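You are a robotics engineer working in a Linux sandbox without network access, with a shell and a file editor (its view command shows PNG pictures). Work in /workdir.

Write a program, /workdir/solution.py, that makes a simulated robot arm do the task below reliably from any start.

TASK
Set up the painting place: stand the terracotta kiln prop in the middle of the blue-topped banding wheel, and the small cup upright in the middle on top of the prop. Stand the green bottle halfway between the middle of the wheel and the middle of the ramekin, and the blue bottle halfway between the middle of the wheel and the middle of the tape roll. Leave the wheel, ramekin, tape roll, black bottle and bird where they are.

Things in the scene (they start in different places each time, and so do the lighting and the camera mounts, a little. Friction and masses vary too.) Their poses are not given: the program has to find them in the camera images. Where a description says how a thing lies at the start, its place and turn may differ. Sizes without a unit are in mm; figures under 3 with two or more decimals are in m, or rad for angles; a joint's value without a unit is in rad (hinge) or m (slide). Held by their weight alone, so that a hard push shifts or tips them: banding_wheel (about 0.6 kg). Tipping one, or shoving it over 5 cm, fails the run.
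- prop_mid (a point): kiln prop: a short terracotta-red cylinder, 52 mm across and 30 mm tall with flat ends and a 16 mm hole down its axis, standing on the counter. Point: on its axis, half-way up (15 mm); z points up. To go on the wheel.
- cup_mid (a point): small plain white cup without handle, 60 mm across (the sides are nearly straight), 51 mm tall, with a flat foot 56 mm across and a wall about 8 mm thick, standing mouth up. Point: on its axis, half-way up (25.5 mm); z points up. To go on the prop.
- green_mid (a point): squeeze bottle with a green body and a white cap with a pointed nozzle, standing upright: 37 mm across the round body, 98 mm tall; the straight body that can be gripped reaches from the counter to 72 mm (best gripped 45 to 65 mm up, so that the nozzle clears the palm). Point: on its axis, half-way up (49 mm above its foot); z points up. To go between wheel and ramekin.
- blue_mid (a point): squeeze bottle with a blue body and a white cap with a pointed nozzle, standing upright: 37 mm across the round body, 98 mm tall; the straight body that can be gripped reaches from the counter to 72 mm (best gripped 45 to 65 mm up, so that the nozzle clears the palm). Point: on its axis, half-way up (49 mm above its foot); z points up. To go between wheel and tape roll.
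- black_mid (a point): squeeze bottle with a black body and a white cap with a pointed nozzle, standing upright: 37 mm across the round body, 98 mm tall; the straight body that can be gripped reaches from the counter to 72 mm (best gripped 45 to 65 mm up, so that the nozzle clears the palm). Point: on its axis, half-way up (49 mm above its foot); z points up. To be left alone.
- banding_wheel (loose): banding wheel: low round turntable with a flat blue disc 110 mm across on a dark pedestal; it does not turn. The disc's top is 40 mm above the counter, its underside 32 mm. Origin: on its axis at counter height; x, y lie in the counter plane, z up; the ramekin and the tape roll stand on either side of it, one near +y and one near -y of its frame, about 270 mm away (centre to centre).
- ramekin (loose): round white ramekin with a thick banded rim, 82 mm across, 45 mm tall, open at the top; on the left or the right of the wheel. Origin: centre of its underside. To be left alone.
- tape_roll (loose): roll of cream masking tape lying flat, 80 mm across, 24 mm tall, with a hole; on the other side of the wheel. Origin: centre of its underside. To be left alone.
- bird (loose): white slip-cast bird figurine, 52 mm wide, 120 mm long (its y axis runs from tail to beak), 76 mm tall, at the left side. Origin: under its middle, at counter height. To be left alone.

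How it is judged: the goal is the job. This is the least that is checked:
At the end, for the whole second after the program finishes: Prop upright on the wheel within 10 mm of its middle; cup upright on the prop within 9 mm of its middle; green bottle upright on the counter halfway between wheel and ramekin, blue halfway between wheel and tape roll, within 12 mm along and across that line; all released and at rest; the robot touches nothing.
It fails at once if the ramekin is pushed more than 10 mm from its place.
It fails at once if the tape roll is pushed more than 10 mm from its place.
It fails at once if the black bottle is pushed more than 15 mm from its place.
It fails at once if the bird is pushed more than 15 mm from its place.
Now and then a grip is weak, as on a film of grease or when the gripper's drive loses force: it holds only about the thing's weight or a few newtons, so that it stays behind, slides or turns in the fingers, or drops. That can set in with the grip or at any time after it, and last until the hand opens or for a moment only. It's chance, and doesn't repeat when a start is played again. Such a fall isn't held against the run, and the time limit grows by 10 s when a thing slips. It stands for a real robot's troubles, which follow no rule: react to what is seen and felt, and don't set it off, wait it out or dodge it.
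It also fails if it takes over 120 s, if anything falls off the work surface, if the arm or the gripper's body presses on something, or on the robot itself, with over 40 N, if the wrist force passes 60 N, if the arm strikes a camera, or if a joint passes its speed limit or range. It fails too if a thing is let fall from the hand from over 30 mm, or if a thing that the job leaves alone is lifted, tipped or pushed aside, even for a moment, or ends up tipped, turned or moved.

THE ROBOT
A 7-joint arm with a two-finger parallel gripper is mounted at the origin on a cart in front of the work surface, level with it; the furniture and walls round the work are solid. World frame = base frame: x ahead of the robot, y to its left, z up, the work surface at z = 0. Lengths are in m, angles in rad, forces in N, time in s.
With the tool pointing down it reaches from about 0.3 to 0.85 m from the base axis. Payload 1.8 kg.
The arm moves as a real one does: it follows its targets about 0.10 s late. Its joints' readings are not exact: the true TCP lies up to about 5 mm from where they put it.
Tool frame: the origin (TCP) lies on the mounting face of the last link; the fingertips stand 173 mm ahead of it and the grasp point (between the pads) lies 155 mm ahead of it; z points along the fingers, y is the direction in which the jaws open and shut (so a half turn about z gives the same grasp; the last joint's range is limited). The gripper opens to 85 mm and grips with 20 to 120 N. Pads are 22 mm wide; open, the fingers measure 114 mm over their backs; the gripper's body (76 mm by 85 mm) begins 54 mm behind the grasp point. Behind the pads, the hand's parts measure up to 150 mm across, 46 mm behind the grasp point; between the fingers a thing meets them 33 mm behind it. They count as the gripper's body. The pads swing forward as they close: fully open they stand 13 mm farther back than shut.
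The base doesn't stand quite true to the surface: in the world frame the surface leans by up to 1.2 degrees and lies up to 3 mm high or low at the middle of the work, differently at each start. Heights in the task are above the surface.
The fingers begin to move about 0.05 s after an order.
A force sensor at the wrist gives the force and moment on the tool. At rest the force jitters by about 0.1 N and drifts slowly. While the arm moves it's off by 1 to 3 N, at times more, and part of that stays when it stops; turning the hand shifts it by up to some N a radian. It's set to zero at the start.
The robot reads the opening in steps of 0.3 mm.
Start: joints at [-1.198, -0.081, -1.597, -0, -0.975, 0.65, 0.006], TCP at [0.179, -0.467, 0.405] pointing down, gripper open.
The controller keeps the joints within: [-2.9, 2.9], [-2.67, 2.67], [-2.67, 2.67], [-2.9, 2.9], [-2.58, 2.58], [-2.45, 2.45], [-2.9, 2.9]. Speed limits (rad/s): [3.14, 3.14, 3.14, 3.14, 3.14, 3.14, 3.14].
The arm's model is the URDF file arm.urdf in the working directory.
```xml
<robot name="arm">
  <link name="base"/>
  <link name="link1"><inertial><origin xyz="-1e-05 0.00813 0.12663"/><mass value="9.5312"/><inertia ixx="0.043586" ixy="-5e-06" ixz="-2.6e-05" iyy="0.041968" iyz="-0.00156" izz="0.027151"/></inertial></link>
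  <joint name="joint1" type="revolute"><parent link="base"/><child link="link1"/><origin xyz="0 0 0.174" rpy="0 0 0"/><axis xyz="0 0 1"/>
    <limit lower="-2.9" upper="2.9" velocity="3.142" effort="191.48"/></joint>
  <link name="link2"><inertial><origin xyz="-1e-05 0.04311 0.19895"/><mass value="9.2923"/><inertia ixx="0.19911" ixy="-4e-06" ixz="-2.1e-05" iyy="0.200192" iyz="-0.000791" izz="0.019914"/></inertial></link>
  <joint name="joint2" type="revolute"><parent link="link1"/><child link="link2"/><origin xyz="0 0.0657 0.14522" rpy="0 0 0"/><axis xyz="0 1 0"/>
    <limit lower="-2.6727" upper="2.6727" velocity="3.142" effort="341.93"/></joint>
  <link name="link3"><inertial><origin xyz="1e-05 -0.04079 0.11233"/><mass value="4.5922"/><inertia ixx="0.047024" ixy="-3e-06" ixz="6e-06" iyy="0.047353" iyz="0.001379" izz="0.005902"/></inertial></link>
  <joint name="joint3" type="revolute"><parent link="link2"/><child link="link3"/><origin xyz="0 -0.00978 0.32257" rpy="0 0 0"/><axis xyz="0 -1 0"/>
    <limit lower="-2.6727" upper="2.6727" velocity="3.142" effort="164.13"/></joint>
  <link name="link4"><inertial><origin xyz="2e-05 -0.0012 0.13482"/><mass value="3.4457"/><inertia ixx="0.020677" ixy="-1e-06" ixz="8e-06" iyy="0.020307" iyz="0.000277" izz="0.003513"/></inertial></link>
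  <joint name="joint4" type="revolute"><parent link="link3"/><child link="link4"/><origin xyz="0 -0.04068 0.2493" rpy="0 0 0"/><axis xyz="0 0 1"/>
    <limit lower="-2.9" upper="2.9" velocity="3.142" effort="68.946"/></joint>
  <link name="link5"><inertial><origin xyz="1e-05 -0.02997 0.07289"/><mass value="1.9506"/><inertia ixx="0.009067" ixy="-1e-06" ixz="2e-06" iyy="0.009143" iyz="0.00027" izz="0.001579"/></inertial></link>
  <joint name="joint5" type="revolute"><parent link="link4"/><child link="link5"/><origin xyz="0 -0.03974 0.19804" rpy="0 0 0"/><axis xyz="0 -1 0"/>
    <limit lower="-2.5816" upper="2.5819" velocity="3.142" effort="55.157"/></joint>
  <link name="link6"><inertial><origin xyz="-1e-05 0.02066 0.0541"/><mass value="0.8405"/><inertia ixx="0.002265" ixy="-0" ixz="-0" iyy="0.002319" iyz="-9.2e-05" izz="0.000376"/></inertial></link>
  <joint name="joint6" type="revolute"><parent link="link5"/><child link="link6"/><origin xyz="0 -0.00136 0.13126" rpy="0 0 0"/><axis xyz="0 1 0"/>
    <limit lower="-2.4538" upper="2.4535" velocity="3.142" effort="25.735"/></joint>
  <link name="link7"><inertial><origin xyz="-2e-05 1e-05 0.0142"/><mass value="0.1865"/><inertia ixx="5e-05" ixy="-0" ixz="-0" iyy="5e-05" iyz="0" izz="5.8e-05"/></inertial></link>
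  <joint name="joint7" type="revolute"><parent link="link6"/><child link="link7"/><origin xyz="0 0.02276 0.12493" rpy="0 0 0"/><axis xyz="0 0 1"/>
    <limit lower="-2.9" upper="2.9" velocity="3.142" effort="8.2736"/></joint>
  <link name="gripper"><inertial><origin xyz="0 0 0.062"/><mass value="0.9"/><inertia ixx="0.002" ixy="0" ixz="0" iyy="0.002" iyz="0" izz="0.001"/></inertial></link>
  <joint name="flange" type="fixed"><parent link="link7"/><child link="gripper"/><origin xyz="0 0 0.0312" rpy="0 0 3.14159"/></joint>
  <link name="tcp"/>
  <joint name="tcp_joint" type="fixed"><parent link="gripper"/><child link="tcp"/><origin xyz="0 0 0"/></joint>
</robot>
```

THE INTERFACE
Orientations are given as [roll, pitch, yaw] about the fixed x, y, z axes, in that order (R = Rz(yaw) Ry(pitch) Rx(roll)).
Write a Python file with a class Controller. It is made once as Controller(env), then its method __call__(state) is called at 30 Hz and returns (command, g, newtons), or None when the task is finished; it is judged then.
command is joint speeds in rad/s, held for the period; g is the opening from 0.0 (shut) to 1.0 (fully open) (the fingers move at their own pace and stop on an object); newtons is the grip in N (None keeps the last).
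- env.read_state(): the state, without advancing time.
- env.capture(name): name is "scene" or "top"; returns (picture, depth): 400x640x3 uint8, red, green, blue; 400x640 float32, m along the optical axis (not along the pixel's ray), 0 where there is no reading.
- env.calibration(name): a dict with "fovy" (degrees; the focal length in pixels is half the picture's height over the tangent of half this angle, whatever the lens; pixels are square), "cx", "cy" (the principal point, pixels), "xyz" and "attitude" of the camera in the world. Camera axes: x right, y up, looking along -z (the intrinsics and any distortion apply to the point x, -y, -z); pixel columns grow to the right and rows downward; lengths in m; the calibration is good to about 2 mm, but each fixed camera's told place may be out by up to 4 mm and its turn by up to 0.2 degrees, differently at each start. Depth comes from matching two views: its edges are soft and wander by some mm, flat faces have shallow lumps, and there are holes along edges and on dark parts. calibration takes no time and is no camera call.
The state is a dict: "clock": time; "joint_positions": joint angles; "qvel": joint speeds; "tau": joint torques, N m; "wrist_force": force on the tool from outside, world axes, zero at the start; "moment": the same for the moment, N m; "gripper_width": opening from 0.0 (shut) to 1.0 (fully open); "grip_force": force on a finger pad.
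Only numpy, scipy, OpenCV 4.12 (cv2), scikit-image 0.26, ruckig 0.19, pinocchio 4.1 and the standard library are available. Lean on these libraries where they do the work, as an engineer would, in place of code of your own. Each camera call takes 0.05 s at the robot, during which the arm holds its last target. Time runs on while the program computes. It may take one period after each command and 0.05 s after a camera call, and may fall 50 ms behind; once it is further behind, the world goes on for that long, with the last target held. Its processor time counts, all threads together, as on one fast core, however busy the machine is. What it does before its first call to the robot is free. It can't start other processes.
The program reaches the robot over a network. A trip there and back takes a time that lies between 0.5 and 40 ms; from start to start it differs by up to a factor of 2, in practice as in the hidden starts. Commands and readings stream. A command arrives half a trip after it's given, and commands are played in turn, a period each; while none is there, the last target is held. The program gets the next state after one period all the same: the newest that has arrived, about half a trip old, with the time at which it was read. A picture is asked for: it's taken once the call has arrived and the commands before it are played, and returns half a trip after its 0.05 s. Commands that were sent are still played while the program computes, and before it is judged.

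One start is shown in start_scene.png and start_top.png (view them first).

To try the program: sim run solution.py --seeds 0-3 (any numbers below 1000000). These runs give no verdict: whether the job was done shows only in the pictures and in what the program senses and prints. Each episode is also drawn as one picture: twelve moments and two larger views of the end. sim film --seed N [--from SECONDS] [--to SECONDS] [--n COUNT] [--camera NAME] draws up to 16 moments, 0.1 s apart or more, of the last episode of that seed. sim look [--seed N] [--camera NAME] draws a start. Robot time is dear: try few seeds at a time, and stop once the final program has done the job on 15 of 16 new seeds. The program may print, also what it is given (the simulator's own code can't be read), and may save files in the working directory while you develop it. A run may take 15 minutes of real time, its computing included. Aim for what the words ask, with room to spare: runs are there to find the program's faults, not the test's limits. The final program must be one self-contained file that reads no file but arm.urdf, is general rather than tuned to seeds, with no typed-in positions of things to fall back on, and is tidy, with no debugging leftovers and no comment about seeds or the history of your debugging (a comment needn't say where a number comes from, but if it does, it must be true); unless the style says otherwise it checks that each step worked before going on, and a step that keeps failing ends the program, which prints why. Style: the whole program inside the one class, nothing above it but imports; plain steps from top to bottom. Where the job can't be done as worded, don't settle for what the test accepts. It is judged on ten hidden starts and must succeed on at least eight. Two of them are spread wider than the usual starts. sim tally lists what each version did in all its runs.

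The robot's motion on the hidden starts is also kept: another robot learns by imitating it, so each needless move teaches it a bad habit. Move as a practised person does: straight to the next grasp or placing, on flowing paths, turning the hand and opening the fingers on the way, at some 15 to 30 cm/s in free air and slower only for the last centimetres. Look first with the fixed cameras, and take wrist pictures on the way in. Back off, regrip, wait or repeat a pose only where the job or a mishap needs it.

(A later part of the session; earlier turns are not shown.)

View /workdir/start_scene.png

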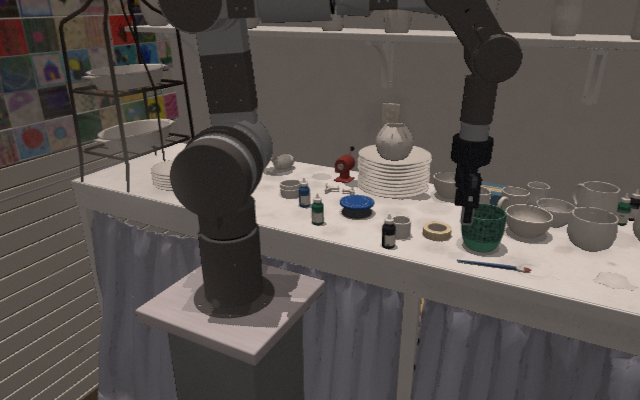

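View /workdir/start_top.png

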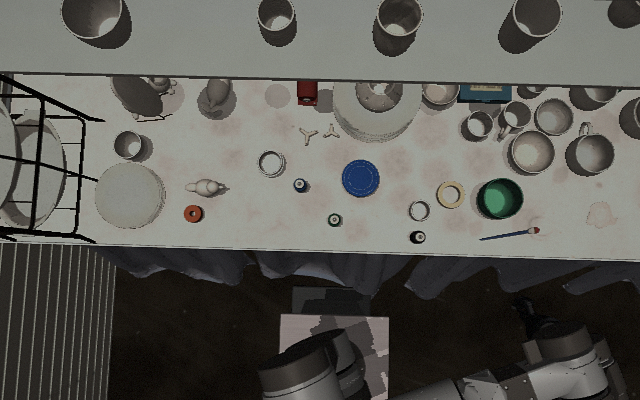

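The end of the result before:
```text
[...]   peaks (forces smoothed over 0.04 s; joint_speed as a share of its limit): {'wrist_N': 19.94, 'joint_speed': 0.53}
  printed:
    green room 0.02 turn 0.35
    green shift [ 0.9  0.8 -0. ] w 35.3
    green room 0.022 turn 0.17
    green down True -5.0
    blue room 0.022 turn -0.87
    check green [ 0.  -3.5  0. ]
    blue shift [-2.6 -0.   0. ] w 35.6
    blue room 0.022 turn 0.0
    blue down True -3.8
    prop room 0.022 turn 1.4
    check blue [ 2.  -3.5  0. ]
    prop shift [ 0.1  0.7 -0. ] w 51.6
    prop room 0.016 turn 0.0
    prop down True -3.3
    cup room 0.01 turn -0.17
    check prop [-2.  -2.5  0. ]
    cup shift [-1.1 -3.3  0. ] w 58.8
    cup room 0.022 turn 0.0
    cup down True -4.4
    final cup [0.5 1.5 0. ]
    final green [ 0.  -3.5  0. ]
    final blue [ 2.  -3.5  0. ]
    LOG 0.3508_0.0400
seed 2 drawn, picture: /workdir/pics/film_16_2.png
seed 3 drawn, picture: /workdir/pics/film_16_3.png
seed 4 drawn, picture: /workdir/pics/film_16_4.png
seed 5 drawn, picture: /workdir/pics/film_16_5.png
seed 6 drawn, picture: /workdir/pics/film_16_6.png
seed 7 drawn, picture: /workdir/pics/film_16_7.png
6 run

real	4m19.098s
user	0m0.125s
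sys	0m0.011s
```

```bash
cd /workdir; cat > sh3.py <<'E'
import sys,pickle,numpy as np,pinocchio as pin
np.set_printoptions(linewidth=220,suppress=True,precision=1,floatmode='fixed')
m=pin.buildModelFromUrdf('arm.urdf');da=m.createData();f=m.getFrameId('tcp')
def fk(q):
    pin.framesForwardKinematics(m,da,q);T=da.oMf[f];return T.translation+T.rotation[:,2]*.155
for s in sys.argv[1:]:
  d=pickle.load(open(f'logs/r{s}.pkl','rb'));L=d['log'];print('seed',s)
  i=0
  while i<len(L):
    j=i
    while j<len(L) and L[j]['where']==L[i]['where']: j+=1
    if L[i]['where']=='grip':
        l=L[j-1];print(' grip %.2f'%l['clock'],(l['pos']*1000).round(),'err',(fk(l['joint_positions'])-fk(l['q']))*1000,'y',l['rot'][:2,1])
        print('    w',' '.join('%5.1f'%(l['gripper_width']*85) for l in L[i:j+1]))
        print('    M',' '.join('%5.0f'%(l['moment']@l['rot'][:,0]*1000) for l in L[i:j+1]))
        print('    F',' '.join('%5.1f'%(l['wrist_force']@l['rot'][:,1]) for l in L[i:j+1]))
        print('    g',' '.join('%5.2f'%(l['grip_force']) for l in L[i:j+1]))
    if L[i]['where']=='put_down/wait':
        l=L[j-1];print(' put %.2f'%l['clock'],(l['pos']*1000).round(),'err',(fk(l['joint_positions'])-fk(l['q']))*1000,'y',l['rot'][:2,1])
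    i=j
E
python sh3.py 2 3 4 5
```

```text
seed 2
 grip 2.74 [ 438.0 -259.0   57.0] err [-0.1 -0.0  0.3] y [-0.9 -0.4]
    w  69.1  69.1  67.8  65.5  63.2  60.8  58.5  56.2  53.9  51.6  49.2  46.7  44.3  42.0  39.7  37.4  35.8
    M   -21   -25     5    12    15    17   -16   -20    -9     9     6    11    -8   -11    -1   -71    53
    F   0.5   0.0  -0.3  -0.2  -0.0   0.0   0.6   0.3  -0.2  -0.2  -0.2  -0.2   0.1   0.3  -0.1   0.2   0.7
    g  0.00  0.00  0.00  0.00  0.00  0.00  0.00  0.00  0.00  0.00  0.00  0.00  0.00  0.00  0.00  0.05 25.79
 put 5.94 [616.0 174.0  52.0] err [1.0 0.3 3.5] y [-0.9 -0.4]
 grip 8.56 [510.0 -28.0  57.0] err [0.1 0.0 0.2] y [-0.9  0.3]
    w  69.1  69.1  67.8  65.5  63.2  60.8  58.5  56.2  53.9  51.6  49.2  46.7  44.3  42.0  39.7  37.4  35.6
    M   -25    -9    -1    30    16   -31   -23   -12    12     6    -7   -14    -3   -14    55   164   -53
    F   0.4   0.4  -0.3  -0.3  -0.5   0.5   0.4   0.4  -0.0   0.1  -0.3  -0.1  -0.2  -0.2  -1.1   0.2  -0.0
    g  0.00  0.00  0.00  0.00  0.00  0.00  0.00  0.00  0.00  0.00  0.00  0.00  0.00  0.00  0.01  0.75 25.92
 put 10.12 [570.0 -89.0  54.0] err [ 0.9 -0.9  3.5] y [-0.9  0.3]
 grip 12.44 [ 482.0 -132.0   25.0] err [0.3 0.0 0.3] y [-1.0  0.2]
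    w  84.0  84.0  82.7  80.4  78.1  75.8  73.5  71.1  68.8  66.5  64.2  61.9  59.5  57.2  54.9  52.3  50.5
    M   -29    -9    12    22    -1   -40   -10    10    -2     8    -3   -18   -10    -3    -7   101     0
    F   0.3  -0.3  -0.1  -0.4  -0.2   0.4   0.1  -0.3  -0.2  -0.4  -0.1  -0.1  -0.0  -0.1   0.1  -1.1   0.4
    g  0.00  0.00  0.00  0.00  0.00  0.00  0.00  0.00  0.00  0.00  0.00  0.00  0.00  0.00  0.00  0.21 25.15
 grip 16.09 [ 472.0 -130.0   25.0] err [-1.0 -0.2 -0.8] y [-1.0  0.2]
    w  84.0  84.0  82.7  80.4  78.1  75.8  73.5  71.1  68.8  66.5  64.2  61.9  59.5  57.2  54.9  52.3  50.3
    M    -2    23    29    12    18   -15   -10    18     6    -1    -8     1    -3    -1    -1    -4  -135
    F   0.2  -0.3  -0.4  -0.0  -0.1   0.3   0.4   0.1   0.2   0.1   0.0  -0.3   0.2   0.1   0.2   0.2  -1.0
    g  0.00  0.00  0.00  0.00  0.00  0.00  0.00  0.00  0.00  0.00  0.00  0.00  0.00  0.00  0.00  0.00  6.17
 put 18.26 [594.0  41.0  60.0] err [0.9 0.1 3.4] y [-1.0  0.2]
 grip 23.38 [582.0  41.0  65.0] err [-0.1  0.1  0.6] y [ 0.0 -1.0]
    w  84.0  84.0  82.7  80.4  78.1  75.8  73.5  71.1  68.8  66.5  64.2  61.9  59.5  57.2  54.9  52.3  50.3
    M    19     6     9     7     9    12    10     5     6     4    10     7     9    -6     8  -280   -75
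    F  -0.9  -0.1  -0.5  -0.2  -0.4  -0.6  -0.6  -0.1  -0.3  -0.5  -0.5  -0.4  -0.5  -0.4  -0.5  -0.1  -0.4
    g  0.00  0.00  0.00  0.00  0.00  0.00  0.00  0.00  0.00  0.00  0.00  0.00  0.00  0.00  0.00  0.82 13.38
 put 24.81 [594.0  41.0  61.0] err [ 0.8 -0.5  4.4] y [ 0.0 -1.0]
 grip 27.56 [418.0 364.0  31.0] err [0.1 0.2 0.4] y [ 0.0 -1.0]
    w  85.1  85.1  83.8  81.5  79.1  76.8  74.5  72.2  69.9  67.5  65.2  62.9  60.6  58.3  57.2
    M   -15    11    14    18    15    -3    -4     6    17    23    21    10   267  -183   -61
    F  -0.8  -0.5  -0.3  -0.3  -1.0  -0.3  -0.3  -0.9  -0.7  -0.5  -0.4  -0.3  -0.3  -0.7   0.6
    g  0.00  0.00  0.00  0.00  0.00  0.00  0.00  0.00  0.00  0.00  0.00  0.00  0.86  2.25 26.88
 put 30.06 [596.0  40.0  97.0] err [1.0 0.4 4.8] y [ 0.0 -1.0]
seed 3
 grip 2.60 [ 427.0 -342.0   57.0] err [ 0.2 -0.1  0.4] y [-1.0 -0.2]
    w  69.1  69.1  67.8  65.5  63.2  60.8  58.5  56.2  53.9  51.6  49.2  46.7  44.3  42.0  39.7  37.4  35.8
    M   -19   -27   -13    -6    11     8   -18   -26   -10    -8    10   -11   106   162   118   171    70
    F   0.7   0.4   0.2  -0.2  -0.2  -0.6  -0.3   0.1  -0.4   0.1  -0.3   0.1  -0.4   0.4  -0.0   0.0  -1.8
    g  0.00  0.00  0.00  0.00  0.00  0.00  0.00  0.00  0.00  0.00  0.00  0.00  0.26  0.70  0.38  0.70 26.31
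 put 5.50 [567.0 135.0  55.0] err [0.7 0.6 3.9] y [-1.0 -0.2]
 grip 7.85 [442.0 192.0  57.0] err [0.2 0.1 0.2] y [-0.8 -0.7]
    w  69.1  69.1  67.8  65.5  63.2  60.8  58.5  56.2  53.9  51.6  49.2  46.7  44.3  42.0  39.7  37.4  35.6
    M   -17     6    28    35     2   -30    -6    19     9    18     4    -4     0    70    49    67  -116
    F   0.3   0.1  -0.3  -0.4  -0.1   0.2   0.1  -0.1   0.0   0.2   0.4   0.4  -0.0  -0.1  -0.3  -0.3  -0.1
    g  0.00  0.00  0.00  0.00  0.00  0.00  0.00  0.00  0.00  0.00  0.00  0.00  0.00  0.09  0.05  0.10 25.71
 put 10.48 [ 577.0 -133.0   51.0] err [ 0.9 -0.3  3.9] y [-0.8 -0.7]
 grip 12.93 [ 522.0 -176.0   25.0] err [0.4 0.2 0.6] y [ 0.2 -1.0]
    w  84.0  84.0  82.7  80.4  78.1  75.8  73.5  71.1  68.8  66.5  64.2  61.9  59.5  57.2  54.9  52.3  50.5
    M    29    20    30    28    25    21    24    26    21    21    23    34    33    28    20    28   -87
    F  -0.7   0.2  -0.2  -0.3  -0.1  -0.2  -0.2  -0.3  -0.3  -0.3   0.1  -0.1  -0.0  -0.2  -0.3  -0.4  -0.3
    g  0.00  0.00  0.00  0.00  0.00  0.00  0.00  0.00  0.00  0.00  0.00  0.00  0.00  0.00  0.00  0.00 23.84
 put 14.83 [573.0   1.0  62.0] err [ 1.5 -0.1  4.2] y [ 0.2 -1.0]
 grip 17.68 [420.0 336.0  31.0] err [-0.0  0.5  0.7] y [ 0.2 -1.0]
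    w  85.1  85.1  83.8  81.5  79.1  76.8  74.5  72.2  69.9  67.5  65.2  62.9  60.6  59.0
    M    30    22    28    43    42    16    15    30    39    39   171   109    81   -22
    F   0.3   0.3   0.1  -0.2  -0.0   0.1   0.2  -0.4  -0.2  -0.3  -1.3  -0.5  -0.3   0.2
    g  0.00  0.00  0.00  0.00  0.00  0.00  0.00  0.00  0.00  0.00  0.20  0.11  0.11 27.71
 put 20.18 [574.0  -1.0  98.0] err [1.1 0.2 3.6] y [ 0.2 -1.0]
seed 4
 grip 3.10 [ 494.0 -128.0   25.0] err [ 1.0 -0.1  1.0] y [-0.9 -0.4]
    w  84.0  84.0  82.7  80.4  78.1  75.8  73.5  71.1  68.8  66.5  64.2  61.9  59.5  57.2  54.9  52.3  50.3
    M    28    39    27    18     9    17    33    27    27    25   176   141   169   109    94   104   -37
    F   0.3  -0.2  -0.3  -0.1  -0.2   0.0  -0.1  -0.4  -0.2  -0.4  -0.9  -0.9  -0.8  -0.5  -0.8  -0.6  -0.4
    g  0.00  0.00  0.00  0.00  0.00  0.00  0.00  0.00  0.00  0.00  0.30  0.24  0.31  0.18  0.10  0.14  7.12
 put 4.83 [528.0 -18.0  61.0] err [1.4 0.2 4.8] y [-0.9 -0.4]
 grip 7.55 [ 384.0 -289.0   57.0] err [ 0.2 -0.1  0.4] y [-0.6 -0.8]
    w  69.1  69.1  67.8  65.5  63.2  60.8  58.5  56.2  53.9  51.6  49.2  46.7  44.3  42.0  39.7  37.4  35.8
    M    24    21    24    25    31    23    36    32    15    19    34    25   -31   -91  -144  -112   108
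    F  -0.4  -0.2  -0.1  -0.0  -0.3   0.1  -0.3  -0.5  -0.3  -0.2  -0.0  -0.5   0.4   0.3   0.0   0.1   0.0
    g  0.00  0.00  0.00  0.00  0.00  0.00  0.00  0.00  0.00  0.00  0.00  0.00  0.03  0.36  0.69  0.44 24.99
 put 9.72 [ 505.0 -149.0   47.0] err [ 0.8 -0.5  4.1] y [-0.6 -0.8]
 grip 11.83 [420.0 -81.0  31.0] err [0.1 0.5 0.4] y [-0.3 -0.9]
    w  85.1  85.1  83.8  81.5  79.1  76.8  74.5  72.2  69.9  67.5  65.2  62.9  60.6  58.8
    M    21    13    18    23    18     7    24    19    15    12    19   120    71  -120
    F  -0.3   0.0  -0.3  -0.3   0.2   0.1   0.1  -0.4  -0.2  -0.2   0.1  -1.1  -0.2   0.4
    g  0.00  0.00  0.00  0.00  0.00  0.00  0.00  0.00  0.00  0.00  0.00  0.09  0.14 25.24
 grip 15.12 [418.0 -82.0  31.0] err [-0.1  0.6  0.2] y [-0.3 -0.9]
    w  85.1  85.1  83.8  81.5  79.1  76.8  74.5  72.2  69.9  67.5  65.2  62.9  60.3  58.8
    M     6    15    13    22    17    19    12    18    18     8    14    13    10  -280
    F  -0.3   0.2   0.4   0.5   0.5  -0.3  -0.1   0.2  -0.1   0.2   0.3   0.2  -0.1  -0.5
    g  0.00  0.00  0.00  0.00  0.00  0.00  0.00  0.00  0.00  0.00  0.00  0.00  0.00 24.44
 put 16.95 [530.0 -20.0  97.0] err [ 0.9 -0.5  4.7] y [-0.3 -0.9]
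 grip 20.07 [486.0 377.0  57.0] err [0.2 0.5 0.8] y [-0.9 -0.4]
    w  69.1  69.1  67.8  65.5  63.2  60.8  58.5  56.2  53.9  51.6  49.2  46.7  44.3  42.0  39.7  37.4  35.6
    M    -8    39    30    30    26     1    16    22    36    37    25     8     7    19    32   106    -1
    F   0.2  -0.2  -0.5  -0.5   0.1   0.5   0.4  -0.0  -0.1  -0.3  -0.2  -0.1   0.1  -0.3  -0.6  -0.6   0.5
    g  0.00  0.00  0.00  0.00  0.00  0.00  0.00  0.00  0.00  0.00  0.00  0.00  0.00  0.00  0.00  0.16 25.51
 put 22.27 [551.0 114.0  53.0] err [1.3 0.7 4.7] y [-0.9 -0.4]
seed 5
 grip 3.80 [512.0 116.0  25.0] err [0.8 0.3 0.9] y [-0.9 -0.4]
    w  84.0  84.0  82.7  80.4  78.1  75.8  73.5  71.1  68.8  66.5  64.2  61.9  59.5  57.2  54.9  52.3  51.0
    M    26    -2    -7    -6     1    19    26     0    -2    10    -4     7   131    54    87    85   -74
    F   0.0   0.4   0.0   0.3   0.4   0.3  -0.3  -0.0  -0.1   0.1   0.1  -0.2  -1.2  -0.8  -0.7  -0.7   0.6
    g  0.00  0.00  0.00  0.00  0.00  0.00  0.00  0.00  0.00  0.00  0.00  0.00  0.22  0.08  0.14  0.15 26.57
 put 5.43 [502.0  -1.0  63.0] err [0.5 0.6 2.9] y [-0.9 -0.4]
 grip 7.48 [ 508.0 -150.0   31.0] err [-0.0 -0.0  0.5] y [-0.9 -0.4]
    w  85.1  85.1  83.8  81.5  79.1  76.8  74.5  72.2  69.9  67.5  65.2  62.9  60.3  58.3
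    M   -23    13    31    24    17   -27   -31    -2     1    17     6     1    -3   172
    F  -0.3   0.5   0.1  -0.0  -0.2   0.3   0.5  -0.1  -0.2  -0.1   0.2   0.2  -0.1   1.7
    g  0.00  0.00  0.00  0.00  0.00  0.00  0.00  0.00  0.00  0.00  0.00  0.00  0.00  5.10
 put 9.32 [503.0   1.0  99.0] err [ 0.6 -0.5  3.2] y [-0.9 -0.4]
 grip 11.80 [ 391.0 -181.0   57.0] err [0.5 0.1 0.5] y [-0.9 -0.4]
    w  69.1  69.1  67.8  65.5  63.2  60.8  58.5  56.2  53.9  51.6  49.2  46.7  44.3  42.0  39.7  37.4  35.6
    M     5    12     7    20    26     6   -15    12    13    25    88   112   -15   123    21    93    47
    F  -0.1  -0.2  -0.1  -0.4   0.1   0.1   0.3  -0.2  -0.4  -0.1  -1.3  -0.7   0.2  -0.8   0.2  -0.2   0.3
    g  0.00  0.00  0.00  0.00  0.00  0.00  0.00  0.00  0.00  0.00  0.05  0.30  0.02  0.19  0.11  0.15 25.64
 put 14.50 [511.0 131.0  53.0] err [0.8 0.1 3.5] y [-0.9 -0.4]
 grip 16.95 [436.0 274.0  57.0] err [0.3 0.1 0.4] y [-0.5 -0.9]
    w  69.1  69.1  67.8  65.5  63.2  60.8  58.5  56.2  53.9  51.6  49.2  46.7  44.3  42.0  39.7  37.4  35.6
    M   -36   -20    -3    11    10   -35   -32    -8     2    -6   -15   -39   -35   -23    -4    26  -129
    F   1.1   0.2   0.3   0.3  -0.2   0.6   0.6   0.4   0.1   0.3   0.4   0.7   0.8   0.4   0.5   0.1   0.3
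    g  0.00  0.00  0.00  0.00  0.00  0.00  0.00  0.00  0.00  0.00  0.00  0.00  0.00  0.00  0.00  0.01 25.56
 put 19.92 [ 489.0 -135.0   54.0] err [ 0.6 -0.7  3.1] y [-0.5 -0.9]
 grip 22.10 [497.0  -3.0 101.0] err [-0.1  0.1  0.4] y [-0.5 -0.9]
    w  85.1  85.1  83.8  81.5  79.1  76.8  74.5  72.2  69.9  67.5  65.2  62.9  60.6  58.3
    M   -25   -16    -4    -5   -15   -25   -20    -9   -17    -9   -28   -25  -393  -305
    F   0.7   0.3   0.6  -0.1  -0.2   0.3   0.3   0.3   0.5   0.6   0.6   0.5   0.4   1.0
    g  0.00  0.00  0.00  0.00  0.00  0.00  0.00  0.00  0.00  0.00  0.00  0.00  1.32 15.64
 put 23.47 [503.0   1.0  99.0] err [ 0.6 -0.1  3.0] y [-0.5 -0.9]
```

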